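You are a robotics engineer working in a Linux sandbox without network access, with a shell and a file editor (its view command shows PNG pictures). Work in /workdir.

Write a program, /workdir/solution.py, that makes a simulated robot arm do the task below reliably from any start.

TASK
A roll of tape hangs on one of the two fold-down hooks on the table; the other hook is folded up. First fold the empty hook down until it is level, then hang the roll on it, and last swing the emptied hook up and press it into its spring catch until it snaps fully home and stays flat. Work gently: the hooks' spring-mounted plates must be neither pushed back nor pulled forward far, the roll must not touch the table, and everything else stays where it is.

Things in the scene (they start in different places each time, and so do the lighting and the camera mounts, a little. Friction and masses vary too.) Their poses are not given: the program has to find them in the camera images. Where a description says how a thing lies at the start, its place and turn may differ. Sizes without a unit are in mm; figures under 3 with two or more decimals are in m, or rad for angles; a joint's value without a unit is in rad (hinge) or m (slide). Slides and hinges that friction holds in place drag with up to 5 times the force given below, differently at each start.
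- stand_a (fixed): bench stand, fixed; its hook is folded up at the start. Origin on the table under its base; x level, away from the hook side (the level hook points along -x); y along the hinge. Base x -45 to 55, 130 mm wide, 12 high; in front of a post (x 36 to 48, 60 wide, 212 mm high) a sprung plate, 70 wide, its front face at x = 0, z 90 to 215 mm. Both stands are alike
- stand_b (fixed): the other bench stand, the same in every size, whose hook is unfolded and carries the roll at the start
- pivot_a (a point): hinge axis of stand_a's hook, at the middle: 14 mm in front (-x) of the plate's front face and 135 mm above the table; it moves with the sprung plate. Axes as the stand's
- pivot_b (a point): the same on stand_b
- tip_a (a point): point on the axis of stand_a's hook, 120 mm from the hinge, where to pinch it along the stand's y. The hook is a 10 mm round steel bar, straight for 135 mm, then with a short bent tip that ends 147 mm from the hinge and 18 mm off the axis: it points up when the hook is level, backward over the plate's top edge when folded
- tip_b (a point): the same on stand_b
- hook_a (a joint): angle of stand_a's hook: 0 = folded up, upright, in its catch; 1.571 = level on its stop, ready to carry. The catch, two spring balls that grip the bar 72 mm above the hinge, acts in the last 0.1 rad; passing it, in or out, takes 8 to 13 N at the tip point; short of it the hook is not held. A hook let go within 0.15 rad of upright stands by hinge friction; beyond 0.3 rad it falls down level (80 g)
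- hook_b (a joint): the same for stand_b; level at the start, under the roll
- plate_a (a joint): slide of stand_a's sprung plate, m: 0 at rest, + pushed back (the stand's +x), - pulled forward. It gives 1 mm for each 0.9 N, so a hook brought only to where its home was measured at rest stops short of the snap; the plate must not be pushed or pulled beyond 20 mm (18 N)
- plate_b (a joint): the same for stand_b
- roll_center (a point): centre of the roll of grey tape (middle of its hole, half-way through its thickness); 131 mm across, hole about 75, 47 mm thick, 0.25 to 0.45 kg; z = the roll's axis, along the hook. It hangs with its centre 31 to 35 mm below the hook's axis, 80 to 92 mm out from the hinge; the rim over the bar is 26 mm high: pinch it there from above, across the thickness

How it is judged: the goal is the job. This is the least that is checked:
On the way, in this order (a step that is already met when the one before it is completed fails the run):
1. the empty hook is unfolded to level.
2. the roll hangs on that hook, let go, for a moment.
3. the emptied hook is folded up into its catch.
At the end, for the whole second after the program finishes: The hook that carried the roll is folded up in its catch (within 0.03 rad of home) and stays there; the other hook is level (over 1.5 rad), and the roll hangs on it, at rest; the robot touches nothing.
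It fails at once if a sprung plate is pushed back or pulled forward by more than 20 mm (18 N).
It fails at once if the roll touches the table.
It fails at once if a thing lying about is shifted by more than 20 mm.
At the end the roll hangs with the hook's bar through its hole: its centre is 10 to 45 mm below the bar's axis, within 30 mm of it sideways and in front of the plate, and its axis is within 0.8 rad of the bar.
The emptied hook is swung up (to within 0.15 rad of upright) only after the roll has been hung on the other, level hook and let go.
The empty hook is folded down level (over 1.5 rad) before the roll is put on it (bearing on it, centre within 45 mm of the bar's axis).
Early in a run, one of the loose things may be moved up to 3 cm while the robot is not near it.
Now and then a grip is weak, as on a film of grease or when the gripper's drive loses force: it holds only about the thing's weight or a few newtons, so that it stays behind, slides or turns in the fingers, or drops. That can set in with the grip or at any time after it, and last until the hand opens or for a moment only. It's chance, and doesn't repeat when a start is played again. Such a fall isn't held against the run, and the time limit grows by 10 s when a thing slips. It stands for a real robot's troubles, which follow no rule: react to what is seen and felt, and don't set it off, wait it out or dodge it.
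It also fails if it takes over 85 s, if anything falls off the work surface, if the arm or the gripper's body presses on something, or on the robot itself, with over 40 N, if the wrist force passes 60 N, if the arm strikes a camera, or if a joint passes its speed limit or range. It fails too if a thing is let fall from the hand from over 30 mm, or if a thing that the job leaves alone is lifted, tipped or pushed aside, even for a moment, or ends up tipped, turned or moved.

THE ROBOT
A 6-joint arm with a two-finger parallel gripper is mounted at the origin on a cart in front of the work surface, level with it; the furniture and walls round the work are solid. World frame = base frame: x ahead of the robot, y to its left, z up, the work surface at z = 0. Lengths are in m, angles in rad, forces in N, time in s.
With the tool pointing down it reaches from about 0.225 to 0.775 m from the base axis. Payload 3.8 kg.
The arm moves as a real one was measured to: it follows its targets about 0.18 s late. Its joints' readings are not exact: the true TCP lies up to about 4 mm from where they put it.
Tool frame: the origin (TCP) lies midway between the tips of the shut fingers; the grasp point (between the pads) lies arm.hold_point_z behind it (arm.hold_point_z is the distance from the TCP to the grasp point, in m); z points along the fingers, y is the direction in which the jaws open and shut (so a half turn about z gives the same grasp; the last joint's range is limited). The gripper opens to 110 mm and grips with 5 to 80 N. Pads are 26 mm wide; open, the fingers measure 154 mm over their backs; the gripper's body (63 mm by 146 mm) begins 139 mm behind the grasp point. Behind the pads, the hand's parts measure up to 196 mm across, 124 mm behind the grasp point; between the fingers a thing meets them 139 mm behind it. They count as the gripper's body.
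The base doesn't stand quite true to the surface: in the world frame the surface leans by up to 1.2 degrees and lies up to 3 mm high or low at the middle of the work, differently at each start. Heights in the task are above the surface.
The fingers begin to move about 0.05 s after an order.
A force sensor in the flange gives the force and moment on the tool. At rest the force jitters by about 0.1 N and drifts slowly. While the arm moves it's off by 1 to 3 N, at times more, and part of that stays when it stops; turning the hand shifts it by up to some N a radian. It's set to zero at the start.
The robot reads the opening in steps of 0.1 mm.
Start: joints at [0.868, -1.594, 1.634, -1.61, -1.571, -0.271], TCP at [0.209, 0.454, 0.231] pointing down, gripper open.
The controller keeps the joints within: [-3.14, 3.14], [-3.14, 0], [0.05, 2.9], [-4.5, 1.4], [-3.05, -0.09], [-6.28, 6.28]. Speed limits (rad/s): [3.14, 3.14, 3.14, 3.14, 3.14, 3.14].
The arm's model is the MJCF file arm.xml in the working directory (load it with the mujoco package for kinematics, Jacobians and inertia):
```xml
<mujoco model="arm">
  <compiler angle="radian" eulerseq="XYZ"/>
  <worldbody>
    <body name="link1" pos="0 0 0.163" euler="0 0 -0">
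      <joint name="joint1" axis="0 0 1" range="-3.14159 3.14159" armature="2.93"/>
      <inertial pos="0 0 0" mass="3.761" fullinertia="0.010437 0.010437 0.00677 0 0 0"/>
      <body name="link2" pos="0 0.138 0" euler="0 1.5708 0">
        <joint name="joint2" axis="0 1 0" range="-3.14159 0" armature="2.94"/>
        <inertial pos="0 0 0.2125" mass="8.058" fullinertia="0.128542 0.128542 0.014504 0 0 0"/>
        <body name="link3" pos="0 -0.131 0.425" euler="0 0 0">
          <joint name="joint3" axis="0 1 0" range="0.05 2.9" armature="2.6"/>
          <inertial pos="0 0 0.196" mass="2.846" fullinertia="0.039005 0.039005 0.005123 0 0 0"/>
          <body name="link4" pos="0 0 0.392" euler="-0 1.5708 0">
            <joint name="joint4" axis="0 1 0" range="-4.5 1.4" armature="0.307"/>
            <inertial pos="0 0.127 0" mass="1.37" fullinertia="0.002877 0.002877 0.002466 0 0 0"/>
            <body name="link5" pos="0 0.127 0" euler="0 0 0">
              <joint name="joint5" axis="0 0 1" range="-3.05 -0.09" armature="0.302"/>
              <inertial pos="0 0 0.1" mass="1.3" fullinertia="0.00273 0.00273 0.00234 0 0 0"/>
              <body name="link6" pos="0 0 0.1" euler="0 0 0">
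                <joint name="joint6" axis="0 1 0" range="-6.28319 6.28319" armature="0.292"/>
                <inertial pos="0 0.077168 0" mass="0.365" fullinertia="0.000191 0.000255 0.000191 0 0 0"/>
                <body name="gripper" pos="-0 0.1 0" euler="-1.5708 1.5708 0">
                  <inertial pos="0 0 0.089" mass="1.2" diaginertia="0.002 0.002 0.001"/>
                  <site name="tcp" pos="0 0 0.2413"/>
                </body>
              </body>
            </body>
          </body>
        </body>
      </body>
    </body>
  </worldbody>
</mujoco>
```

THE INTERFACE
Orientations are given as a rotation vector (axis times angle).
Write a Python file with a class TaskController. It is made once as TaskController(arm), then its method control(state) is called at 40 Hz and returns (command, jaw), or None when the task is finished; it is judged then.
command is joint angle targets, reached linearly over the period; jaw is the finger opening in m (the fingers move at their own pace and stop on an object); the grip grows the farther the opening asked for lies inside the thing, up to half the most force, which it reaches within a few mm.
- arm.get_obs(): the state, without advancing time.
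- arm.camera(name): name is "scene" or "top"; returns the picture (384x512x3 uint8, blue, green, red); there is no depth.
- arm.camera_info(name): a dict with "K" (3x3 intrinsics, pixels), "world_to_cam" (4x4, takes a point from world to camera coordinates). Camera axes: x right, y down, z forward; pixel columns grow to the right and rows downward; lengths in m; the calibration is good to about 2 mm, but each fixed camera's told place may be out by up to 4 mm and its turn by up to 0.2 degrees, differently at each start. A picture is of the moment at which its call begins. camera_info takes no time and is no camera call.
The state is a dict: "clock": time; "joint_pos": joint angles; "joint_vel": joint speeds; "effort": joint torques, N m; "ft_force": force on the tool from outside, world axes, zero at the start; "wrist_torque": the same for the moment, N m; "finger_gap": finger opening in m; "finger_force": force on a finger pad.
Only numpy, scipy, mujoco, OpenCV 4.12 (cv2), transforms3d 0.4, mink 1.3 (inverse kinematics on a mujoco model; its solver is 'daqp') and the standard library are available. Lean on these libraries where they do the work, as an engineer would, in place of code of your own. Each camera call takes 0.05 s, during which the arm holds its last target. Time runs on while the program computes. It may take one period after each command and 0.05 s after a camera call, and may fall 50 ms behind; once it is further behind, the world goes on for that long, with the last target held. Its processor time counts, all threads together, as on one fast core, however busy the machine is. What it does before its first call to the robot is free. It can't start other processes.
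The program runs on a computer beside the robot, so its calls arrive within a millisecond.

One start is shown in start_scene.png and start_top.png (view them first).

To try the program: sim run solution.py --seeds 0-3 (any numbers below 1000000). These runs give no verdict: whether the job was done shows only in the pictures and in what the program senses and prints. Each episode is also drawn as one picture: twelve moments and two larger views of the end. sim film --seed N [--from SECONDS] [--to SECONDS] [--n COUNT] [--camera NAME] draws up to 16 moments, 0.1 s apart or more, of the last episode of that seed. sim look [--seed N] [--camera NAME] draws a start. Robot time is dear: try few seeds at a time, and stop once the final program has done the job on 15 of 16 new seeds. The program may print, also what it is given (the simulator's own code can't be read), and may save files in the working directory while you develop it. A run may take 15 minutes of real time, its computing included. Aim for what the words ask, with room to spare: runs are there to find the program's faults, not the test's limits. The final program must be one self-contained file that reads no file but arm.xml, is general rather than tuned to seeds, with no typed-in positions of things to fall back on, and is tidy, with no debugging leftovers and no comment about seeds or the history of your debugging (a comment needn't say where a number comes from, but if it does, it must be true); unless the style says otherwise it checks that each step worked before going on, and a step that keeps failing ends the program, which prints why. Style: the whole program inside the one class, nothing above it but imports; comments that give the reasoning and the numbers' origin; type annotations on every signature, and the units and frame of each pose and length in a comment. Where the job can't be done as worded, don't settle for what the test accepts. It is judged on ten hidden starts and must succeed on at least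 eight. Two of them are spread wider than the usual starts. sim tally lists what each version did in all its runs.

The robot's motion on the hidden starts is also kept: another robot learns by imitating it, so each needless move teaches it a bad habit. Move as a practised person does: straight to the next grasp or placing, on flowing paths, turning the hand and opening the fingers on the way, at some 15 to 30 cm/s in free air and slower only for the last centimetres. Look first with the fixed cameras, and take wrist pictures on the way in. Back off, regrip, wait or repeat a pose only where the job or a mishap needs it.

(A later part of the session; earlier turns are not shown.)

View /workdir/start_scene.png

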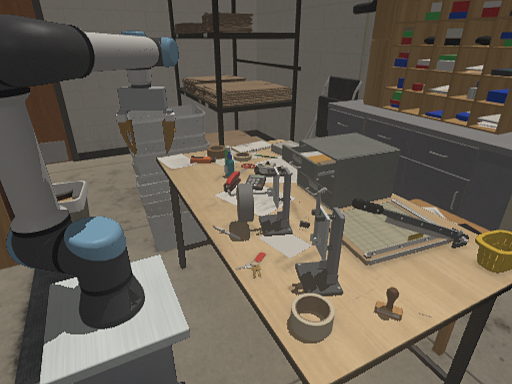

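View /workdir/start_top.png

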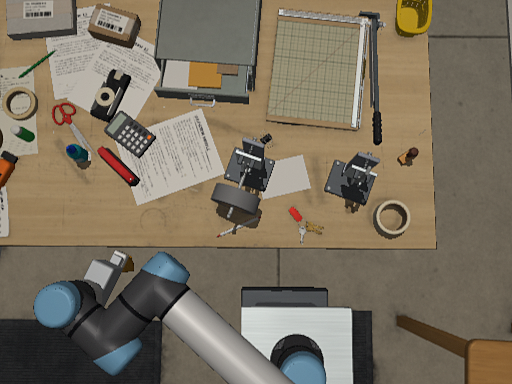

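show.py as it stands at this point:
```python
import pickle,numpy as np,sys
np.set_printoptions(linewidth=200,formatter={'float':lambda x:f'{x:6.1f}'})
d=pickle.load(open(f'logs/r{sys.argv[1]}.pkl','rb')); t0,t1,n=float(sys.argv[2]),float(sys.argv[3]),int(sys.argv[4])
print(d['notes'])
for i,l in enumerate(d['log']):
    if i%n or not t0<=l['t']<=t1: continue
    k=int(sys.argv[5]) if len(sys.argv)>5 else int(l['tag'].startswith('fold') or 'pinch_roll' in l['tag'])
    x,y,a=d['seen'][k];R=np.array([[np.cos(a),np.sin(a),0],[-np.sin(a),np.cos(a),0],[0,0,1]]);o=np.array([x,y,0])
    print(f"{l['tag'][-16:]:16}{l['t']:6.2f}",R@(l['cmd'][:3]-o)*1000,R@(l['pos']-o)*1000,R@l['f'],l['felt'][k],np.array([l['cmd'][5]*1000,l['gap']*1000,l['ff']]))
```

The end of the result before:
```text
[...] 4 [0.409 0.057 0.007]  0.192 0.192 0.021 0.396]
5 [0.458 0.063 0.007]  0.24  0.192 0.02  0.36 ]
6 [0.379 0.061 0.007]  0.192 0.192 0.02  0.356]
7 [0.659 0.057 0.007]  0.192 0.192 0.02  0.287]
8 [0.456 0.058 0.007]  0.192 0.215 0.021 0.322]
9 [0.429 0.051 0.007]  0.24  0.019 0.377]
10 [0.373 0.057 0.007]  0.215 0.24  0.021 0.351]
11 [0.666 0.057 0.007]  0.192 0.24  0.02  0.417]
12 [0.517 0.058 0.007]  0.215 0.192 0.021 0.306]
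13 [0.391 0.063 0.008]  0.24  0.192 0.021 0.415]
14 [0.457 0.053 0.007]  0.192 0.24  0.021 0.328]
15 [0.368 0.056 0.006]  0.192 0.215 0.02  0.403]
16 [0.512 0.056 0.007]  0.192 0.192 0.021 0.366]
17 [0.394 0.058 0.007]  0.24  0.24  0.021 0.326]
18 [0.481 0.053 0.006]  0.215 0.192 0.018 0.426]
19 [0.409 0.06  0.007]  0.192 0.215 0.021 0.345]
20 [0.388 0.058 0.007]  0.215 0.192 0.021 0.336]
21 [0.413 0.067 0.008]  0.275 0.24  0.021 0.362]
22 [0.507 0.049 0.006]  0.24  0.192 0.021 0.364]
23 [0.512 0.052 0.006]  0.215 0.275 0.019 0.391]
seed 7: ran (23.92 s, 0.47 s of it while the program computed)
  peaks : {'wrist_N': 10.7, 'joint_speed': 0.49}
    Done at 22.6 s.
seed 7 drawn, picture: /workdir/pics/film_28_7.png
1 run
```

View /workdir/pics/film_28_7.png

```bash
cd /workdir; python show.py 7 3 15.5 4
```

```bash
cd /workdir; python show.py 7 15.5 23 3
```

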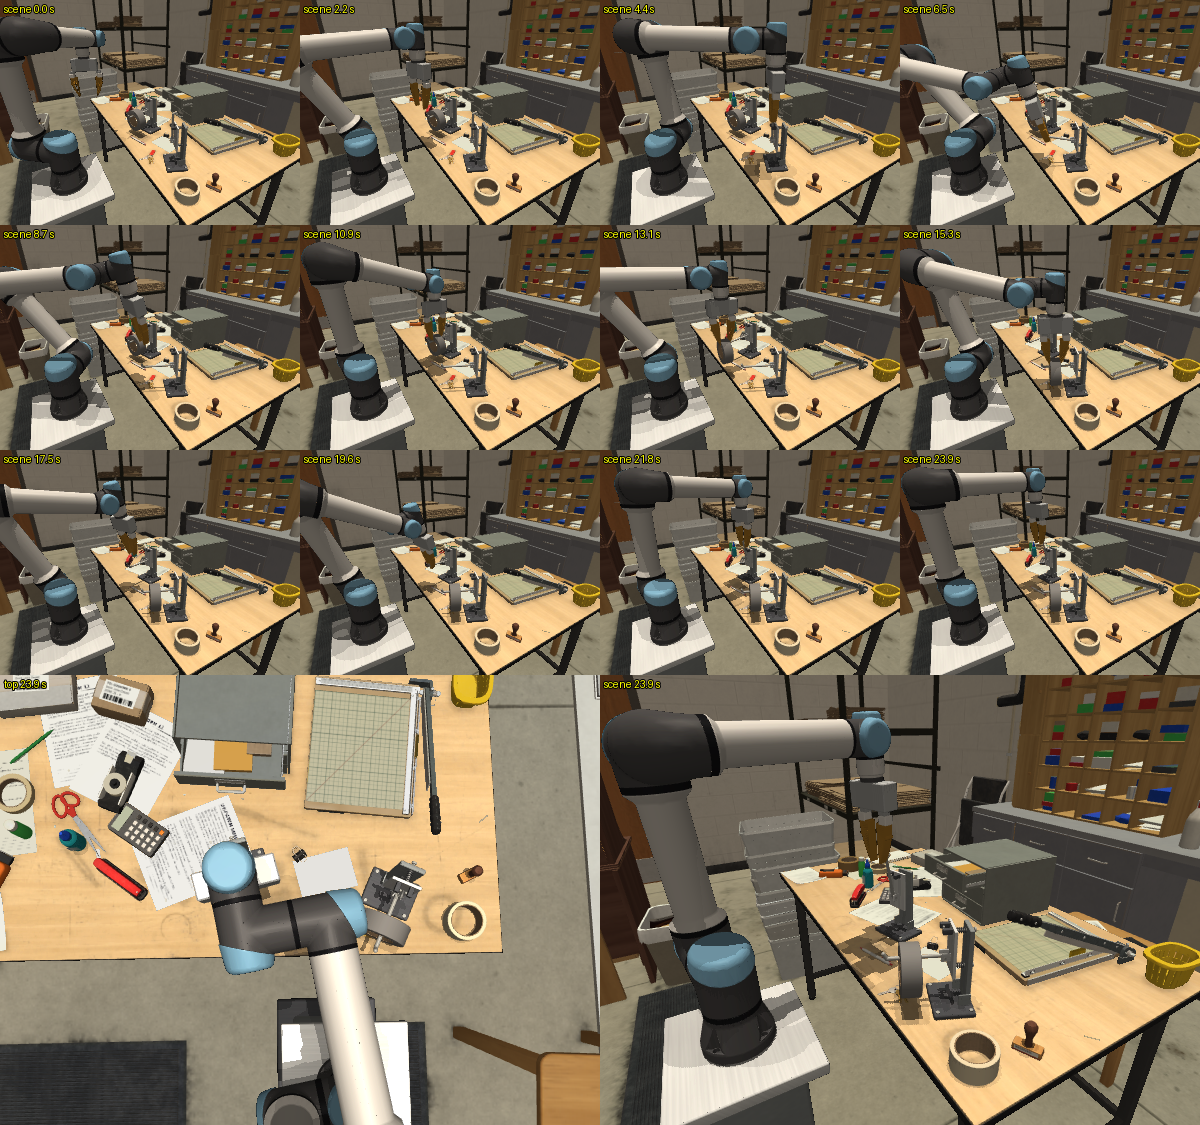

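```text
[0.8386635413165582, (0.7111800895554543, np.float64(0.08800000000000004)), (0.0, 0.0, 0.192, 0.192, 0.020384940786384944, np.float64(0.2868191102620884))]
unfold/travel     3.08 [ -61.8    2.0  262.3] [-101.7   22.2  265.3] [   1.5   -5.2   -1.2] [   0.0   -1.0   -1.2] [  36.4   37.7    0.0]
unfold/travel     3.17 [ -46.1    0.2  260.1] [ -81.1   10.8  264.2] [   1.8   -5.7    0.3] [   0.3   -1.1    0.4] [  36.0   36.6    0.0]
unfold/travel     3.27 [ -34.4   -0.0  258.3] [ -62.5    4.4  262.3] [   1.9   -6.1   -0.2] [   0.4   -1.0   -0.1] [  36.0   36.0    0.0]
unfold/travel     3.38 [ -25.7   -0.0  256.9] [ -47.3    1.5  260.3] [   1.0   -5.3    1.1] [   0.4   -0.8    1.2] [  36.0   36.0    0.0]
unfold/travel     3.48 [ -19.2    0.0  255.8] [ -35.5    0.5  258.5] [   0.5   -4.9   -0.3] [   0.4   -0.7   -0.3] [  36.0   36.0    0.0]
unfold/travel     3.58 [ -14.7   -0.0  255.1] [ -26.6    0.1  257.0] [  -0.5   -4.4   -0.5] [   0.3   -0.6   -0.4] [  36.0   36.0    0.0]
unfold/travel     3.67 [ -14.0   -0.0  255.0] [ -20.1    0.0  256.0] [   0.5   -5.2   -0.3] [   0.3   -0.6   -0.2] [  36.0   36.0    0.0]
d/pinch_bar/hold  3.77 [ -14.0   -0.0  255.0] [ -16.3   -0.0  255.3] [   0.8   -5.1   -0.5] [   0.3   -0.6   -0.4] [  36.0   36.0    0.0]
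unfold/pinch_bar  3.88 [ -14.0   -0.0  255.0] [ -14.8   -0.0  255.1] [   0.3   -5.0   -0.3] [  -0.1   -0.1   -0.4] [  34.0   36.0    0.0]
unfold/pinch_bar  3.98 [ -14.0   -0.0  255.0] [ -14.3    0.0  255.0] [   0.4   -4.9   -0.2] [  -0.1   -0.0   -0.3] [  30.0   34.1    0.0]
unfold/pinch_bar  4.08 [ -14.0   -0.0  255.0] [ -14.1    0.0  255.0] [   0.2   -5.0    0.2] [  -0.1   -0.0    0.1] [  26.0   30.4    0.0]
unfold/pinch_bar  4.17 [ -14.0   -0.0  255.0] [ -14.0    0.0  255.0] [   0.1   -4.9    0.2] [  -0.1    0.0    0.1] [  22.0   26.4    0.0]
unfold/pinch_bar  4.28 [ -14.0   -0.0  255.0] [ -14.0    0.0  255.0] [   0.5   -4.7   -0.1] [  -0.1    0.0   -0.2] [  18.0   22.5    0.0]
unfold/pinch_bar  4.38 [ -14.0   -0.0  255.0] [ -14.0    0.0  255.0] [   0.2   -5.1    0.2] [  -0.2   -0.1    0.1] [  14.0   18.5    0.0]
unfold/pinch_bar  4.47 [ -14.0   -0.0  255.0] [ -14.0   -0.0  255.0] [   0.2   -5.0   -0.1] [  -0.1   -0.1   -0.2] [  10.0   14.4    0.0]
d/pinch_bar/hold  4.58 [ -14.0   -0.0  255.0] [ -14.0    0.0  255.0] [   0.1   -4.6    0.0] [  -0.1    0.2   -0.1] [   7.0   10.4    0.1]
d/pinch_bar/hold  4.67 [ -14.0   -0.0  255.0] [ -14.0    0.2  255.0] [   0.1   -2.8    0.2] [  -0.1    2.1    0.1] [   7.0    7.7   14.5]
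nfold/swing_down  4.78 [ -14.5   -0.0  255.0] [ -14.0    0.2  255.0] [   0.1   -2.9    0.1] [  -0.1    2.0    0.0] [   7.0    7.5   21.0]
nfold/swing_down  4.88 [ -17.9    0.1  254.9] [ -14.1    0.2  255.0] [   0.5   -3.0    0.4] [   0.2    2.1    0.3] [   7.0    7.5   21.2]
nfold/swing_down  4.97 [ -21.9    0.2  254.7] [ -15.5    0.2  254.9] [   2.7   -3.2    0.6] [   0.9    1.7    0.4] [   7.0    7.5   21.1]
nfold/swing_down  5.08 [ -25.9    0.2  254.4] [ -18.3    0.2  254.9] [   4.7   -3.2    0.0] [   3.0    1.1   -0.2] [   7.0    7.5   21.0]
nfold/swing_down  5.17 [ -29.9    0.2  253.9] [ -21.8    0.2  254.9] [   8.3   -5.2   -0.6] [   5.5    0.5   -0.9] [   7.0    7.5   21.0]
nfold/swing_down  5.28 [ -34.1    0.2  253.3] [ -25.6    0.2  254.7] [   3.9   -5.4    1.5] [   2.3   -0.1    1.3] [   7.0    7.5   21.0]
nfold/swing_down  5.38 [ -40.1    0.2  252.1] [ -29.9    0.1  254.1] [   2.9   -6.2    0.8] [   1.6   -0.6    0.5] [   7.0    7.5   21.2]
nfold/swing_down  5.47 [ -49.3    0.2  249.7] [ -34.6    0.1  253.4] [   2.9   -5.2    1.9] [   1.8   -0.8    1.7] [   7.0    7.5   21.2]
nfold/swing_down  5.58 [ -63.0    0.2  244.5] [ -41.3    0.0  252.2] [   2.9   -5.9    3.3] [   2.0   -1.1    3.0] [   7.0    7.5   21.3]
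nfold/swing_down  5.67 [ -78.0    0.1  236.5] [ -51.3   -0.1  249.5] [   3.2   -7.0    5.5] [   1.8   -1.6    5.2] [   7.0    7.5   21.4]
nfold/swing_down  5.78 [ -91.7    0.0  226.5] [ -64.5   -0.2  244.2] [   0.4   -7.7    6.6] [  -0.0   -2.6    6.5] [   7.0    7.5   21.5]
nfold/swing_down  5.88 [-103.8   -0.1  214.6] [ -78.4   -0.4  236.2] [   0.3   -8.0    7.3] [  -1.1   -3.5    6.9] [   7.0    7.5   21.7]
nfold/swing_down  5.97 [-114.2   -0.3  201.1] [ -91.5   -0.5  226.2] [  -0.5   -9.8    6.5] [  -1.6   -4.1    6.2] [   7.0    7.5   22.0]
nfold/swing_down  6.08 [-122.5   -0.4  186.3] [-103.3   -0.7  214.1] [  -0.8   -9.8    5.3] [  -2.4   -4.6    4.8] [   7.0    7.5   21.0]
nfold/swing_down  6.17 [-128.6   -0.6  170.5] [-113.4   -0.9  200.5] [  -2.2   -9.2    4.7] [  -3.4   -4.9    4.3] [   7.0    7.5   19.9]
nfold/swing_down  6.28 [-132.0   -0.8  158.1] [-121.5   -1.0  185.6] [  -3.0   -9.1    5.3] [  -4.6   -4.9    4.8] [   7.0    7.4   19.2]
nfold/swing_down  6.38 [-133.6   -1.0  150.0] [-127.3   -1.2  171.1] [  -2.9   -9.4    3.0] [  -4.6   -4.6    2.5] [   7.0    7.4   18.6]
nfold/swing_down  6.47 [-134.4   -1.2  144.8] [-130.9   -1.3  159.6] [  -2.8   -8.6    3.5] [  -4.7   -4.1    2.9] [   7.0    7.4   18.4]
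nfold/swing_down  6.58 [-134.9   -1.3  141.5] [-132.9   -1.4  151.4] [  -2.3   -8.1    2.7] [  -4.5   -3.4    2.1] [   7.0    7.4   18.3]
nfold/swing_down  6.67 [-135.3   -1.5  138.9] [-134.1   -1.5  145.8] [  -1.8   -7.5    2.8] [  -4.3   -2.6    2.0] [   7.0    7.4   18.2]
nfold/swing_down  6.78 [-135.6   -1.5  136.4] [-134.7   -1.5  142.1] [  -2.1   -7.4    2.7] [  -4.2   -1.9    2.1] [   7.0    7.4   18.1]
nfold/swing_down  6.88 [-135.8   -1.6  133.9] [-135.1   -1.6  139.2] [  -1.5   -6.4    3.0] [  -4.1   -1.4    2.1] [   7.0    7.4   18.1]
nfold/swing_down  6.97 [-136.0   -1.7  131.4] [-135.5   -1.7  136.5] [  -2.1   -6.3    3.7] [  -4.3   -1.1    3.0] [   7.0    7.4   18.1]
nfold/swing_down  7.08 [-136.1   -1.7  128.9] [-135.7   -1.7  133.9] [  -1.6   -5.7    2.8] [  -3.9   -0.8    2.1] [   7.0    7.4   18.0]
nfold/swing_down  7.17 [-136.1   -1.7  126.4] [-135.9   -1.7  131.4] [  -1.8   -5.1    3.1] [  -4.0   -0.5    2.4] [   7.0    7.4   18.0]
nfold/swing_down  7.28 [-136.1   -1.7  123.9] [-136.0   -1.7  128.9] [  -1.4   -5.0    3.1] [  -4.0   -0.4    2.3] [   7.0    7.4   18.0]
unfold/open/hold  7.38 [-136.1   -1.7  126.5] [-136.0   -1.7  126.5] [  -2.8   -4.9    8.3] [  -4.6   -0.1    7.7] [  36.0    7.4   17.9]
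unfold/open/hold  7.47 [-136.1   -1.7  126.5] [-135.9   -1.7  125.1] [  -0.7   -4.5   -0.1] [  -3.1   -0.0   -0.8] [  36.0   16.6    0.0]
inch_roll/travel  7.67 [-254.5 -265.8  128.7] [-254.5 -265.8  126.2] [  -2.6   -3.8    0.9] [  -2.4    1.7   -0.1] [  36.0   35.8    0.0]
inch_roll/travel  7.78 [-254.5 -265.8  138.7] [-254.5 -265.8  127.2] [  -3.1   -3.8    0.3] [  -2.4    1.7   -0.6] [  36.0   36.0    0.0]
inch_roll/travel  7.88 [-254.5 -265.8  156.7] [-254.6 -265.7  131.8] [  -3.0   -3.7    0.0] [  -2.4    1.7   -0.9] [  36.0   36.0    0.0]
inch_roll/travel  7.97 [-254.5 -265.8  182.5] [-254.5 -265.8  142.8] [  -3.6   -3.7    0.3] [  -2.4    1.8   -0.4] [  36.0   36.0    0.0]
inch_roll/travel  8.07 [-253.9 -264.8  206.6] [-254.3 -266.1  161.3] [  -3.8   -2.8    0.2] [  -2.4    1.8   -0.4] [  36.1   36.0    0.0]
inch_roll/travel  8.18 [-251.2 -260.1  224.8] [-253.8 -266.0  184.4] [  -4.1   -3.4   -0.4] [  -2.2    1.4   -0.9] [  36.7   36.2    0.0]
inch_roll/travel  8.28 [-246.2 -251.5  239.0] [-252.5 -263.8  205.8] [  -3.4   -4.5    0.4] [  -2.4    1.3   -0.5] [  37.7   36.6    0.0]
inch_roll/travel  8.38 [-238.7 -238.3  249.1] [-249.6 -258.4  223.7] [  -3.9   -4.3   -1.1] [  -2.1    1.0   -1.6] [  39.2   37.5    0.0]
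inch_roll/travel  8.47 [-230.1 -223.3  253.9] [-244.3 -249.2  237.7] [  -3.8   -3.4    0.7] [  -2.6    1.0    0.1] [  41.0   39.0    0.0]
inch_roll/travel  8.57 [-221.4 -208.2  255.0] [-237.2 -236.6  247.1] [  -2.5   -3.7    1.6] [  -2.7    0.9    0.7] [  42.7   40.8    0.0]
inch_roll/travel  8.68 [-212.7 -193.0  255.0] [-229.0 -222.4  252.1] [  -2.3   -3.8    0.9] [  -2.4    0.6    0.0] [  44.5   42.5    0.0]
inch_roll/travel  8.78 [-204.0 -177.9  255.0] [-220.6 -207.6  254.1] [  -2.4   -4.5    1.4] [  -2.4    0.4    0.6] [  46.3   44.3    0.0]
inch_roll/travel  8.88 [-195.3 -162.7  255.0] [-212.0 -192.5  254.8] [  -1.1   -4.6    1.1] [  -2.1    0.1    0.1] [  48.0   46.0    0.0]
inch_roll/travel  8.97 [-186.6 -147.5  255.0] [-203.3 -177.5  255.0] [  -0.5   -3.0    0.8] [  -1.8   -0.1   -0.3] [  49.8   47.8    0.0]
inch_roll/travel  9.07 [-177.9 -132.4  255.0] [-194.7 -162.3  255.2] [  -0.6   -2.1    0.8] [  -1.6   -0.2   -0.2] [  51.6   49.6    0.0]
inch_roll/travel  9.18 [-169.2 -117.2  255.0] [-186.0 -147.2  255.2] [   0.2   -3.1   -0.6] [  -1.1   -0.3   -1.6] [  53.3   51.4    0.0]
inch_roll/travel  9.28 [-160.5 -102.0  255.0] [-177.3 -132.1  255.3] [  -0.7   -2.5   -1.3] [  -0.9   -0.4   -2.0] [  55.1   53.2    0.0]
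inch_roll/travel  9.38 [-151.8  -86.8  255.0] [-168.6 -116.9  255.3] [  -1.1   -1.1    0.9] [  -1.0   -0.5    0.1] [  56.9   54.9    0.0]
inch_roll/travel  9.47 [-143.1  -71.7  255.0] [-159.9 -101.8  255.3] [  -1.0   -1.8   -0.8] [  -0.6   -0.4   -1.4] [  58.6   56.7    0.0]
inch_roll/travel  9.57 [-134.4  -56.5  255.0] [-151.2  -86.6  255.3] [   0.2    0.2   -0.1] [  -0.5   -0.3   -0.9] [  60.4   58.5    0.0]
inch_roll/travel  9.68 [-125.7  -41.3  254.7] [-142.5  -71.5  255.3] [  -0.3    0.5    0.6] [  -0.3   -0.3   -0.1] [  62.2   60.3    0.0]
inch_roll/travel  9.78 [-117.1  -26.3  251.3] [-133.8  -56.3  255.2] [  -0.8    0.1   -0.4] [  -0.1   -0.1   -0.9] [  63.9   61.9    0.0]
inch_roll/travel  9.88 [-109.6  -13.2  242.6] [-125.0  -41.2  253.9] [   0.2    0.4    0.9] [  -0.0    0.0    0.5] [  65.5   63.7    0.0]
inch_roll/travel  9.97 [-104.9   -5.0  229.8] [-116.7  -26.8  249.2] [  -0.4    1.1    0.4] [   0.1    0.5    0.0] [  66.4   65.2    0.0]
inch_roll/travel 10.07 [-102.4   -0.8  213.1] [-110.0  -14.9  240.2] [  -1.7    2.5   -0.1] [   0.2    0.8   -0.4] [  66.9   66.3    0.0]
inch_roll/travel 10.18 [-102.0   -0.0  197.3] [-105.4   -6.8  227.3] [  -1.1    2.0    0.4] [   0.2    0.8    0.2] [  67.0   66.9    0.0]
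inch_roll/travel 10.28 [-102.0   -0.0  185.5] [-103.1   -2.5  211.9] [  -1.1    2.3   -0.2] [   0.2    0.8   -0.4] [  67.0   67.0    0.0]
inch_roll/travel 10.38 [-102.0   -0.0  176.7] [-102.3   -0.8  197.7] [  -2.4    2.0    0.2] [   0.1    0.6    0.0] [  67.0   67.0    0.0]
inch_roll/travel 10.47 [-102.0   -0.0  170.2] [-102.1   -0.3  186.3] [  -1.4    1.6   -0.6] [   0.1    0.6   -0.8] [  67.0   67.0    0.0]
inch_roll/travel 10.57 [-102.0   -0.0  165.8] [-102.0   -0.1  177.5] [  -1.7    1.7    0.7] [   0.1    0.5    0.5] [  67.0   67.0    0.0]
inch_roll/travel 10.68 [-102.0   -0.0  165.0] [-102.0   -0.0  170.9] [  -1.6    2.2    0.6] [   0.1    0.6    0.4] [  67.0   67.0    0.0]
_roll/pinch_roll 10.78 [-102.0   -0.0  165.0] [-102.0   -0.0  167.2] [  -1.7    1.7    0.2] [   0.0    0.5    0.0] [  64.5   67.0    0.0]
_roll/pinch_roll 10.88 [-102.0   -0.0  165.0] [-102.0    0.0  165.7] [  -1.5    1.7    0.1] [   0.0    0.5   -0.1] [  59.5   64.7    0.0]
_roll/pinch_roll 10.97 [-102.0   -0.0  165.0] [-102.0   -0.0  165.2] [  -1.2    2.1    0.5] [   0.0    0.5    0.3] [  54.5   60.0    0.0]
_roll/pinch_roll 11.07 [-102.0   -0.0  165.0] [-102.0   -0.0  165.1] [  -0.9    2.1    0.3] [   0.0    0.5    0.1] [  49.5   55.1    0.0]
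_roll/pinch_roll 11.18 [-102.0   -0.0  165.0] [-102.0    0.0  165.0] [  -1.0    2.1    0.6] [   0.0    0.6    0.4] [  44.5   50.0    0.0]
/pinch_roll/hold 11.28 [-102.0   -0.0  165.0] [-102.0    0.0  165.0] [  -0.5    2.0    1.0] [   0.7    0.5    0.8] [  42.0   45.2   20.2]
/pinch_roll/hold 11.38 [-102.0   -0.0  165.0] [-101.9    0.0  165.0] [  -0.8    2.2    1.0] [   0.4    0.6    0.8] [  42.0   44.7   40.0]
_roll/carry_roll 11.47 [-179.7  301.6  169.0] [-179.6  301.6  165.1] [  -1.7    1.1    0.3] [   0.0    0.1   -0.6] [  42.0   44.7   40.0]
_roll/carry_roll 11.57 [-179.7  301.6  180.9] [-179.9  301.4  166.2] [  -2.2    0.6   -4.1] [  -0.3   -0.2   -5.0] [  42.0   44.7   40.0]
_roll/carry_roll 11.68 [-180.4  301.0  195.8] [-179.9  301.3  172.1] [  -2.1    0.4   -4.2] [  -0.4   -0.2   -5.1] [  42.0   44.7   40.0]
_roll/carry_roll 11.78 [-185.2  297.3  205.8] [-180.0  301.3  183.2] [  -2.3    0.6   -4.4] [  -0.0    0.0   -5.3] [  42.0   44.7   40.0]
_roll/carry_roll 11.88 [-195.0  289.6  209.9] [-181.9  299.8  195.2] [  -2.1    1.5   -3.0] [   0.2    0.2   -3.8] [  42.0   44.7   40.0]
_roll/carry_roll 11.97 [-206.8  280.4  210.0] [-187.6  295.3  203.7] [  -1.0    2.5   -2.4] [   0.2    0.2   -3.3] [  42.0   44.7   40.0]
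_roll/carry_roll 12.07 [-218.6  271.1  210.0] [-196.9  288.1  207.8] [  -1.7    1.7   -3.0] [  -0.0   -0.0   -3.9] [  42.0   44.7   40.0]
_roll/carry_roll 12.18 [-230.4  261.9  210.0] [-207.9  279.5  209.3] [  -2.4    0.9   -3.2] [  -0.2   -0.1   -4.1] [  42.0   44.7   40.0]
_roll/carry_roll 12.28 [-242.2  252.7  210.0] [-219.5  270.4  209.8] [  -1.3    1.0   -3.0] [  -0.2   -0.2   -3.9] [  42.0   44.7   40.0]
_roll/carry_roll 12.38 [-252.7  242.1  210.0] [-231.2  261.3  210.0] [  -2.2    1.3   -2.9] [  -0.3   -0.2   -3.7] [  42.0   44.7   40.0]
_roll/carry_roll 12.47 [-257.6  228.3  210.0] [-242.6  251.6  210.1] [  -2.8    0.4   -2.6] [  -0.6    0.0   -3.4] [  42.0   44.7   40.0]
_roll/carry_roll 12.57 [-255.7  212.2  210.0] [-251.2  240.0  210.1] [  -2.8    0.9   -2.9] [  -1.0    0.2   -3.8] [  42.0   44.7   40.0]
_roll/carry_roll 12.68 [-251.6  194.6  210.0] [-254.7  226.1  210.1] [  -3.0    2.4   -2.8] [  -0.9    0.1   -3.7] [  42.0   44.7   40.0]
_roll/carry_roll 12.78 [-246.8  174.4  210.0] [-253.6  210.2  210.1] [  -2.4    1.2   -3.0] [  -0.6    0.1   -3.9] [  42.0   44.7   40.0]
_roll/carry_roll 12.88 [-241.4  151.2  210.0] [-250.2  192.2  210.1] [  -3.3    2.0   -2.9] [  -0.4    0.2   -3.8] [  42.0   44.7   40.0]
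_roll/carry_roll 12.97 [-235.6  126.4  210.0] [-245.5  171.6  210.1] [  -2.4    2.4   -2.4] [  -0.4    0.1   -3.3] [  42.0   44.7   40.0]
_roll/carry_roll 13.07 [-229.8  101.7  210.0] [-240.1  148.6  210.1] [  -1.2    0.7   -2.5] [  -0.2   -0.1   -3.4] [  42.0   44.7   40.0]
_roll/carry_roll 13.18 [-224.1   77.4  210.0] [-234.3  124.5  210.1] [  -1.0    0.9   -3.5] [  -0.2   -0.2   -4.3] [  42.0   44.7   40.0]
_roll/carry_roll 13.28 [-219.1   55.7  210.0] [-228.5  100.2  210.0] [  -0.3    0.8   -3.4] [  -0.1   -0.4   -4.2] [  42.0   44.7   40.0]
_roll/carry_roll 13.38 [-214.5   36.5  210.0] [-223.1   76.9  210.0] [  -0.1   -1.4   -2.9] [  -0.1   -0.5   -3.8] [  42.0   44.7   40.0]
_roll/carry_roll 13.47 [-210.4   19.1  210.0] [-218.3   55.7  210.0] [  -0.0    0.4   -3.5] [  -0.1   -0.5   -4.4] [  42.0   44.7   40.0]
_roll/carry_roll 13.57 [-203.1    6.5  210.0] [-213.9   36.6  209.9] [  -0.3   -0.1   -3.4] [  -0.3   -0.6   -4.3] [  42.0   44.7   40.0]
_roll/carry_roll 13.68 [-191.2    0.7  210.0] [-208.6   20.3  209.9] [  -0.3   -1.5   -3.5] [  -0.5   -1.0   -4.4] [  42.0   44.7   40.0]
_roll/carry_roll 13.78 [-176.3   -0.0  210.0] [-200.5    9.2  209.9] [  -1.0   -0.6   -2.9] [  -0.7   -1.0   -3.7] [  42.0   44.7   40.0]
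_roll/carry_roll 13.88 [-161.3    0.0  210.0] [-188.8    3.4  210.0] [  -1.7   -0.4   -3.7] [  -0.4   -0.7   -4.5] [  42.0   44.7   40.0]
_roll/carry_roll 13.97 [-146.3   -0.0  210.0] [-175.1    1.1  210.1] [  -0.5    0.2   -3.6] [  -0.2   -0.5   -4.4] [  42.0   44.7   40.0]
_roll/carry_roll 14.07 [-131.3   -0.0  210.0] [-160.6    0.3  210.2] [  -0.9   -0.7   -2.8] [  -0.2   -0.4   -3.7] [  42.0   44.7   40.0]
_roll/carry_roll 14.18 [-116.3   -0.0  210.0] [-145.7    0.1  210.2] [  -0.7   -0.2   -2.4] [  -0.2   -0.4   -3.3] [  42.0   44.7   40.0]
_roll/carry_roll 14.28 [-104.1    0.0  207.7] [-130.8   -0.0  210.1] [  -1.0   -0.3   -2.6] [  -0.1   -0.3   -3.4] [  42.0   44.7   40.0]
_roll/carry_roll 14.38 [ -97.0    0.0  201.2] [-116.6   -0.1  209.3] [   0.8    0.0   -2.9] [   0.3   -0.4   -3.7] [  42.0   44.7   40.0]
_roll/carry_roll 14.47 [ -94.4    0.0  193.6] [-105.7   -0.1  205.9] [   0.1   -0.4   -2.4] [   0.4   -0.3   -3.2] [  42.0   44.7   40.0]
_roll/carry_roll 14.57 [ -94.0   -0.0  187.2] [ -99.0   -0.0  199.8] [   0.0    0.2   -2.9] [   0.4   -0.4   -3.7] [  42.0   44.7   40.0]
_roll/carry_roll 14.68 [ -94.0   -0.0  182.2] [ -95.9   -0.0  193.1] [  -0.2   -0.2   -2.6] [   0.2   -0.4   -3.4] [  42.0   44.7   40.0]
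_roll/carry_roll 14.78 [ -94.0   -0.0  178.2] [ -94.8    0.0  187.2] [  -0.3   -0.1   -2.2] [   0.0   -0.3   -3.1] [  42.0   44.7   40.0]
_roll/carry_roll 14.88 [ -94.0   -0.0  175.2] [ -94.4    0.0  182.3] [  -0.0    0.1   -2.2] [  -0.0   -0.3   -3.1] [  42.0   44.7   40.0]
_roll/carry_roll 14.97 [ -94.0   -0.0  172.7] [ -94.2    0.0  178.3] [   0.1   -0.6   -2.4] [  -0.1   -0.4   -3.3] [  42.0   44.7   40.0]
_roll/carry_roll 15.07 [ -94.0   -0.0  170.5] [ -94.2    0.0  175.2] [   0.1    0.2   -2.7] [  -0.1   -0.3   -3.5] [  42.0   44.7   40.0]
_roll/carry_roll 15.18 [ -94.0   -0.0  168.3] [ -94.2    0.0  172.6] [  -0.2    0.4   -3.0] [  -0.1   -0.3   -3.9] [  42.0   44.7   40.0]
_roll/carry_roll 15.28 [ -94.0   -0.0  166.1] [ -94.2    0.0  170.3] [  -0.1   -0.1   -2.8] [  -0.1   -0.4   -3.6] [  42.0   44.7   40.0]
_roll/carry_roll 15.38 [ -94.0   -0.0  163.9] [ -94.2    0.0  168.0] [  -0.3   -0.2   -2.5] [  -0.1   -0.4   -3.3] [  42.0   44.7   40.0]
_roll/carry_roll 15.47 [ -94.0   -0.0  161.7] [ -94.2    0.0  165.8] [  -0.1    0.1   -2.9] [  -0.1   -0.3   -3.7] [  42.0   44.7   40.0]
```

```text
[0.8386635413165582, (0.7111800895554543, np.float64(0.08800000000000004)), (0.0, 0.0, 0.192, 0.192, 0.020384940786384944, np.float64(0.2868191102620884))]
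e_roll/open/hold 15.53 [ -94.1    0.0  165.3] [ -93.9    0.0  164.9] [  -1.6    0.7   10.0] [  -0.6    0.4    9.2] [  62.0   44.7   40.0]
e_roll/open/hold 15.60 [ -94.1    0.0  165.3] [ -93.8    0.0  164.4] [  -0.7   -0.3   -0.2] [  -0.3   -0.4   -1.1] [  62.0   53.2    0.0]
fold/travel      15.68 [-220.4 -290.2  166.3] [-220.3 -290.3  164.5] [  -0.2    0.0    0.2] [  -0.4   -0.3   -0.6] [  62.0   60.1    0.0]
fold/travel      15.75 [-220.4 -290.2  171.5] [-220.3 -290.3  165.0] [  -0.1   -0.3   -0.2] [  -0.3   -0.2   -1.0] [  62.0   61.6    0.0]
fold/travel      15.82 [-220.4 -290.2  181.3] [-220.4 -290.2  166.5] [  -0.3   -0.4   -1.0] [  -0.4   -0.2   -1.8] [  62.0   61.9    0.0]
fold/travel      15.90 [-220.3 -290.1  195.5] [-220.5 -290.1  170.5] [   0.0    0.3   -1.3] [  -0.4   -0.1   -2.2] [  62.0   61.9    0.0]
fold/travel      15.97 [-219.6 -287.8  213.1] [-220.4 -290.1  178.2] [  -1.1    0.5   -1.3] [  -0.4   -0.3   -2.1] [  61.8   61.9    0.0]
fold/travel      16.05 [-218.0 -282.5  227.8] [-220.2 -289.8  189.9] [  -1.3   -0.4   -0.1] [  -0.4   -0.4   -1.0] [  61.3   61.9    0.0]
fold/travel      16.12 [-215.6 -274.4  239.0] [-219.4 -288.2  204.3] [   0.1   -0.2   -0.2] [  -0.4   -0.5   -1.0] [  60.6   61.5    0.0]
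fold/travel      16.20 [-212.3 -263.1  247.5] [-218.0 -284.2  218.4] [   0.0   -1.4   -0.6] [  -0.5   -0.6   -1.4] [  59.6   61.0    0.0]
fold/travel      16.27 [-207.8 -248.0  253.0] [-216.0 -277.6  230.6] [   0.3   -0.9   -0.2] [  -0.5   -0.7   -1.1] [  58.2   60.0    0.0]
fold/travel      16.35 [-202.5 -230.4  255.0] [-213.1 -267.9  240.5] [  -1.2   -2.0   -1.8] [  -0.5   -0.9   -2.6] [  56.6   58.9    0.0]
fold/travel      16.43 [-197.3 -212.6  255.0] [-209.1 -254.9  247.5] [   0.3   -2.5    1.1] [  -0.6   -0.9    0.4] [  55.0   57.4    0.0]
fold/travel      16.50 [-192.0 -194.9  255.0] [-204.5 -239.5  251.5] [   0.4   -1.4    1.5] [  -0.8   -0.8    0.6] [  53.5   55.8    0.0]
fold/travel      16.57 [-186.7 -177.2  255.0] [-199.5 -222.7  253.4] [   0.3   -1.7    1.0] [  -0.9   -0.8    0.2] [  51.9   54.3    0.0]
fold/travel      16.65 [-181.4 -159.4  255.0] [-194.3 -205.5  254.3] [   0.5   -0.7    1.1] [  -1.0   -0.9    0.2] [  50.3   52.6    0.0]
fold/travel      16.73 [-176.2 -141.7  255.0] [-189.1 -188.0  254.7] [   0.7   -1.5    0.8] [  -1.2   -0.9   -0.2] [  48.7   51.1    0.0]
fold/travel      16.80 [-170.9 -123.9  255.0] [-183.8 -170.4  254.8] [   0.7   -2.2    0.7] [  -1.4   -1.0   -0.3] [  47.1   49.5    0.0]
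fold/travel      16.88 [-165.6 -106.2  255.0] [-178.5 -152.7  254.9] [  -0.7   -3.7    0.2] [  -1.5   -1.0   -0.5] [  45.5   47.8    0.0]
fold/travel      16.95 [-160.3  -88.5  255.0] [-173.2 -135.1  254.9] [  -0.4   -1.5    1.3] [  -1.8   -1.1    0.2] [  43.9   46.3    0.0]
fold/travel      17.02 [-155.0  -70.7  255.0] [-168.0 -117.4  254.9] [  -0.3   -2.8    0.4] [  -1.8   -1.0   -0.6] [  42.3   44.7    0.0]
fold/travel      17.10 [-149.8  -53.0  255.0] [-162.7  -99.7  254.8] [  -0.2   -2.3    0.2] [  -1.9   -0.9   -1.0] [  40.7   43.2    0.0]
fold/travel      17.18 [-144.6  -35.7  253.3] [-157.4  -82.1  254.8] [  -0.7   -3.2    2.3] [  -2.6   -1.0    1.1] [  39.2   41.5    0.0]
fold/travel      17.25 [-140.5  -21.9  248.0] [-152.2  -64.5  254.5] [  -0.8   -3.4    1.7] [  -2.6   -0.8    0.5] [  38.0   40.0    0.0]
fold/travel      17.32 [-137.6  -12.0  240.0] [-147.1  -47.6  253.0] [  -0.1   -2.6    1.6] [  -2.6   -0.4    0.1] [  37.1   38.6    0.0]
fold/travel      17.40 [-135.5   -5.1  228.9] [-142.9  -32.8  249.2] [  -2.2   -2.5    1.9] [  -3.0   -0.2    0.7] [  36.5   37.5    0.0]
fold/travel      17.48 [-134.3   -1.0  214.3] [-139.4  -20.8  242.7] [  -2.6   -3.9    0.8] [  -2.9   -0.1   -0.2] [  36.1   36.7    0.0]
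fold/travel      17.55 [-134.0   -0.0  196.4] [-136.8  -11.9  233.3] [  -1.0   -1.7    1.6] [  -2.9   -0.1   -0.0] [  36.0   36.3    0.0]
fold/travel      17.62 [-134.0   -0.0  181.4] [-135.0   -5.9  220.6] [  -0.9   -3.1    1.6] [  -2.9   -0.0   -0.1] [  36.0   36.0    0.0]
fold/travel      17.70 [-134.0   -0.0  169.3] [-134.1   -2.7  205.5] [  -1.6   -2.5    0.7] [  -3.1   -0.1   -0.8] [  36.0   36.0    0.0]
fold/travel      17.77 [-134.0   -0.0  159.7] [-133.8   -1.2  190.8] [  -1.0   -1.8   -0.1] [  -2.8   -0.3   -1.7] [  36.0   36.0    0.0]
fold/travel      17.85 [-134.0   -0.0  152.1] [-133.7   -0.5  177.8] [  -2.0   -2.7   -1.2] [  -2.6   -0.4   -2.5] [  36.0   36.0    0.0]
fold/travel      17.93 [-134.0   -0.0  145.9] [-133.8   -0.2  166.9] [  -1.0   -2.7    0.4] [  -3.0   -0.5   -1.3] [  36.0   36.0    0.0]
fold/travel      18.00 [-134.0   -0.0  141.1] [-133.8   -0.1  158.0] [  -0.7   -3.2    1.6] [  -3.3   -0.5   -0.3] [  36.0   36.0    0.0]
fold/travel      18.07 [-134.0   -0.0  137.1] [-133.9   -0.1  150.8] [  -1.3   -2.9    0.9] [  -3.2   -0.5   -0.8] [  36.0   36.0    0.0]
fold/travel      18.15 [-134.0   -0.0  135.4] [-133.9   -0.0  144.9] [  -2.1   -2.5    0.7] [  -3.1   -0.5   -0.7] [  36.0   36.0    0.0]
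fold/travel      18.23 [-134.0   -0.0  135.0] [-134.0   -0.0  140.5] [  -1.4   -3.0    1.2] [  -3.3   -0.5   -0.4] [  36.0   36.0    0.0]
d/pinch_bar/hold 18.30 [-134.0   -0.0  135.0] [-134.0   -0.0  137.7] [  -1.7   -3.2    1.0] [  -3.1   -0.5   -0.6] [  36.0   36.0    0.0]
d/pinch_bar/hold 18.38 [-134.0   -0.0  135.0] [-134.0   -0.0  136.2] [  -1.9   -2.7    0.9] [  -3.2   -0.5   -0.6] [  36.0   36.0    0.0]
fold/pinch_bar   18.45 [-134.0   -0.0  135.0] [-134.0   -0.0  135.5] [  -2.0   -3.3    1.1] [   0.0    0.0   -0.2] [  33.0   36.0    0.0]
fold/pinch_bar   18.52 [-134.0   -0.0  135.0] [-134.0    0.0  135.2] [  -1.6   -2.8    0.9] [   0.1    0.0   -0.4] [  30.0   34.1    0.0]
fold/pinch_bar   18.60 [-134.0   -0.0  135.0] [-134.0   -0.0  135.1] [  -1.7   -3.1    0.9] [   0.1    0.0   -0.4] [  27.0   31.4    0.0]
fold/pinch_bar   18.68 [-134.0   -0.0  135.0] [-134.0    0.0  135.0] [  -1.5   -3.2    1.0] [   0.1    0.0   -0.4] [  24.0   28.5    0.0]
fold/pinch_bar   18.75 [-134.0   -0.0  135.0] [-134.0   -0.0  135.0] [  -1.7   -3.2    1.2] [  -0.0    0.0   -0.1] [  21.0   25.5    0.0]
fold/pinch_bar   18.82 [-134.0   -0.0  135.0] [-134.0    0.0  135.0] [  -1.9   -2.9    1.0] [   0.1    0.1   -0.3] [  18.0   22.5    0.0]
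fold/pinch_bar   18.90 [-134.0   -0.0  135.0] [-134.0    0.0  135.0] [  -1.7   -3.0    0.8] [   0.1    0.0   -0.5] [  15.0   19.5    0.0]
fold/pinch_bar   18.98 [-134.0   -0.0  135.0] [-134.0    0.0  135.0] [  -1.8   -2.8    0.9] [   0.1    0.0   -0.4] [  12.0   16.4    0.0]
fold/pinch_bar   19.05 [-134.0   -0.0  135.0] [-134.0   -0.0  135.0] [  -2.0   -2.9    0.6] [   0.2    0.0   -0.6] [   9.0   13.4    0.0]
d/pinch_bar/hold 19.12 [-134.0   -0.0  135.0] [-134.0   -0.1  135.0] [  -1.7   -5.5    0.7] [   0.2   -2.2   -0.6] [   7.0   10.4    1.0]
d/pinch_bar/hold 19.20 [-134.0   -0.0  135.0] [-134.0   -0.5  135.0] [  -1.3   -8.0    0.6] [   0.2   -5.5   -0.8] [   7.0    7.9    6.9]
d/pinch_bar/hold 19.27 [-134.0   -0.0  135.0] [-134.0   -0.6  135.0] [  -1.8   -8.1    1.1] [   0.1   -5.3   -0.2] [   7.0    7.4   14.0]
fold/swing_up    19.35 [-134.0   -0.1  136.0] [-134.0   -0.6  135.0] [  -1.8   -7.7    0.7] [   0.2   -5.2   -0.6] [   7.0    7.4   15.2]
fold/swing_up    19.43 [-133.8   -0.2  141.3] [-134.0   -0.6  135.1] [  -1.7   -7.9   -0.9] [   0.4   -5.1   -2.1] [   7.0    7.4   15.4]
fold/swing_up    19.50 [-132.9   -0.4  151.0] [-134.1   -0.6  136.2] [  -1.8   -7.6   -2.2] [   0.5   -5.1   -3.4] [   7.0    7.4   15.4]
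fold/swing_up    19.57 [-130.6   -0.5  163.4] [-134.1   -0.7  140.0] [  -1.2   -6.8   -2.6] [   0.0   -4.5   -4.1] [   7.0    7.4   15.5]
fold/swing_up    19.65 [-126.9   -0.6  175.6] [-133.3   -0.7  147.3] [  -2.3   -6.2   -3.3] [  -0.5   -3.6   -4.6] [   7.0    7.4   15.8]
fold/swing_up    19.73 [-122.0   -0.7  187.4] [-131.3   -0.8  157.3] [  -2.1   -5.6   -2.9] [  -1.1   -2.8   -4.5] [   7.0    7.4   16.8]
fold/swing_up    19.80 [-115.8   -0.8  198.5] [-128.3   -0.8  168.4] [  -3.4   -5.0   -3.3] [  -1.6   -1.8   -4.6] [   7.0    7.4   18.5]
fold/swing_up    19.88 [-108.5   -0.8  209.0] [-124.1   -0.8  179.7] [  -2.1   -3.2   -3.5] [  -1.9   -0.8   -5.3] [   7.0    7.4   20.1]
fold/swing_up    19.95 [-100.1   -0.8  218.6] [-118.8   -0.7  190.9] [  -3.6   -3.1   -3.0] [  -2.6    0.2   -4.5] [   7.0    7.5   21.2]
fold/swing_up    20.02 [ -90.8   -0.8  227.2] [-112.3   -0.7  201.6] [  -4.1   -2.7   -4.6] [  -2.7    1.0   -6.0] [   7.0    7.5   22.2]
fold/swing_up    20.10 [ -80.6   -0.8  234.8] [-104.7   -0.6  211.5] [  -4.6   -0.8   -3.6] [  -3.4    1.7   -5.2] [   7.0    7.5   22.5]
fold/swing_up    20.18 [ -69.7   -0.7  241.3] [ -96.1   -0.6  220.7] [  -3.2   -1.1   -2.5] [  -3.8    2.2   -4.6] [   7.0    7.5   22.1]
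fold/swing_up    20.25 [ -59.8   -0.6  246.0] [ -86.5   -0.5  229.0] [  -4.5   -0.2   -2.3] [  -4.3    2.6   -4.1] [   7.0    7.5   21.8]
fold/swing_up    20.32 [ -51.5   -0.5  249.1] [ -76.4   -0.4  236.1] [  -6.0   -0.5   -1.1] [  -4.8    3.0   -2.6] [   7.0    7.5   21.7]
fold/swing_up    20.40 [ -44.6   -0.4  251.1] [ -66.6   -0.3  241.8] [  -5.5    0.7   -0.7] [  -4.9    3.4   -2.3] [   7.0    7.5   21.6]
fold/swing_up    20.48 [ -39.0   -0.3  252.4] [ -57.8   -0.2  246.0] [  -7.3    0.1    1.2] [  -5.4    3.5   -0.1] [   7.0    7.5   21.5]
fold/swing_up    20.55 [ -34.4   -0.2  253.3] [ -50.1   -0.1  249.0] [  -6.7   -0.2    1.8] [  -5.4    3.5    0.3] [   7.0    7.5   21.5]
fold/swing_up    20.62 [ -30.7   -0.1  253.9] [ -43.6    0.0  251.0] [  -6.9   -1.1    3.1] [  -5.6    3.4    1.7] [   7.0    7.5   21.4]
fold/swing_up    20.70 [ -27.7   -0.0  254.2] [ -38.2    0.1  252.5] [  -7.2   -0.6    5.0] [  -5.6    3.1    3.7] [   7.0    7.5   21.4]
fold/swing_up    20.77 [ -25.3    0.1  254.5] [ -33.8    0.2  253.5] [  -6.8   -0.8    6.5] [  -5.7    2.9    5.1] [   7.0    7.5   21.4]
fold/swing_up    20.85 [ -23.3    0.1  254.7] [ -30.3    0.3  254.1] [  -6.2   -0.7    7.6] [  -5.6    2.6    6.2] [   7.0    7.5   21.4]
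fold/swing_up    20.93 [ -21.4    0.2  254.8] [ -27.3    0.3  254.6] [  -7.0   -1.1    8.0] [  -5.2    2.3    6.6] [   7.0    7.5   21.4]
ld/swing_up/hold 21.00 [ -20.8    0.2  254.8] [ -24.9    0.4  254.9] [  -6.3   -0.6    8.5] [  -5.1    1.9    7.1] [   7.0    7.5   21.4]
fold/swing_up    21.07 [ -23.3    0.4  255.2] [ -22.9    0.4  255.2] [  -6.2   -1.5    9.2] [  -4.7    1.9    7.9] [   7.0    7.5   21.4]
fold/swing_up    21.15 [ -25.9    0.4  255.2] [ -22.0    0.4  255.4] [  -5.7   -2.2    9.2] [  -4.2    1.7    7.9] [   7.0    7.5   21.4]
fold/swing_up    21.23 [ -28.9    0.4  255.2] [ -22.9    0.5  255.4] [  -4.2   -1.9    7.2] [  -2.7    1.1    5.9] [   7.0    7.5   21.4]
fold/swing_up    21.30 [ -31.9    0.4  255.2] [ -24.9    0.5  255.4] [  -2.5   -2.4    4.4] [  -0.6    0.8    3.1] [   7.0    7.5   21.4]
fold/swing_up    21.38 [ -34.5    0.4  255.2] [ -27.5    0.4  255.3] [  -0.8   -2.3    1.6] [   1.7    0.3    0.3] [   7.0    7.5   21.4]
fold/swing_up    21.45 [ -34.8    0.4  255.2] [ -30.2    0.4  255.2] [   0.5   -2.8   -1.1] [   3.5   -0.0   -2.3] [   7.0    7.5   21.4]
fold/open/hold   21.52 [ -31.8    0.4  255.1] [ -32.4    0.4  255.1] [   1.1   -3.6   -3.2] [   4.5   -0.2   -4.4] [  36.0    7.5   21.4]
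fold/open/hold   21.60 [ -31.8    0.4  255.1] [ -33.2    0.4  255.1] [  -1.1   -3.1    0.2] [   2.2    0.1   -1.0] [  36.0   16.6    0.0]
fold/travel      21.68 [ -32.9    0.4  255.9] [ -32.6    0.4  255.2] [  -0.3   -3.3    0.3] [   2.4    0.1   -1.0] [  36.0   31.8    0.0]
fold/travel      21.75 [ -36.8    0.4  258.9] [ -32.4    0.4  255.2] [  -0.4   -3.1   -0.0] [   2.5    0.1   -1.3] [  36.0   35.1    0.0]
fold/travel      21.82 [ -44.5    0.4  264.6] [ -33.2    0.4  255.9] [   0.3   -3.4    0.0] [   2.8    0.1   -1.2] [  36.0   35.8    0.0]
fold/travel      21.90 [ -52.2    0.4  270.4] [ -36.4    0.4  258.2] [   0.2   -3.5   -0.1] [   2.8    0.0   -1.3] [  36.0   36.0    0.0]
fold/travel      21.98 [ -58.3    0.4  275.0] [ -41.8    0.4  262.4] [  -0.5   -2.3   -0.3] [   2.6    0.1   -1.5] [  36.0   36.0    0.0]
fold/travel      22.05 [ -63.1    0.4  278.6] [ -48.1    0.4  267.3] [  -0.6   -4.0    0.6] [   2.3    0.1   -0.6] [  36.0   36.0    0.0]
fold/travel      22.12 [ -67.0    0.4  281.5] [ -54.1    0.4  272.0] [  -0.8   -3.6   -0.6] [   2.3    0.0   -1.8] [  36.0   36.0    0.0]
fold/travel      22.20 [ -70.1    0.4  283.9] [ -59.5    0.4  276.1] [  -0.5   -2.4    0.9] [   2.2    0.1   -0.4] [  36.0   36.0    0.0]
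fold/travel      22.27 [ -71.7    0.4  285.0] [ -63.9    0.4  279.4] [  -1.0   -3.6   -0.2] [   2.3    0.1   -1.4] [  36.0   36.0    0.0]
fold/travel      22.35 [ -71.8    0.4  285.1] [ -67.4    0.4  282.0] [  -0.7   -3.0    0.6] [   2.2    0.0   -0.7] [  36.0   36.0    0.0]
fold/hold        22.43 [ -71.8    0.4  285.1] [ -69.7    0.4  283.7] [  -0.2   -3.7    0.5] [   2.2    0.0   -0.8] [  36.0   36.0    0.0]
fold/hold        22.50 [ -71.8    0.4  285.1] [ -70.8    0.4  284.5] [  -0.9   -3.4    0.0] [   2.3    0.1   -1.2] [  36.0   36.0    0.0]
fold/hold        22.57 [ -71.8    0.4  285.1] [ -71.4    0.4  284.9] [  -0.6   -3.1   -0.0] [   2.3    0.1   -1.3] [  36.0   36.0    0.0]
```

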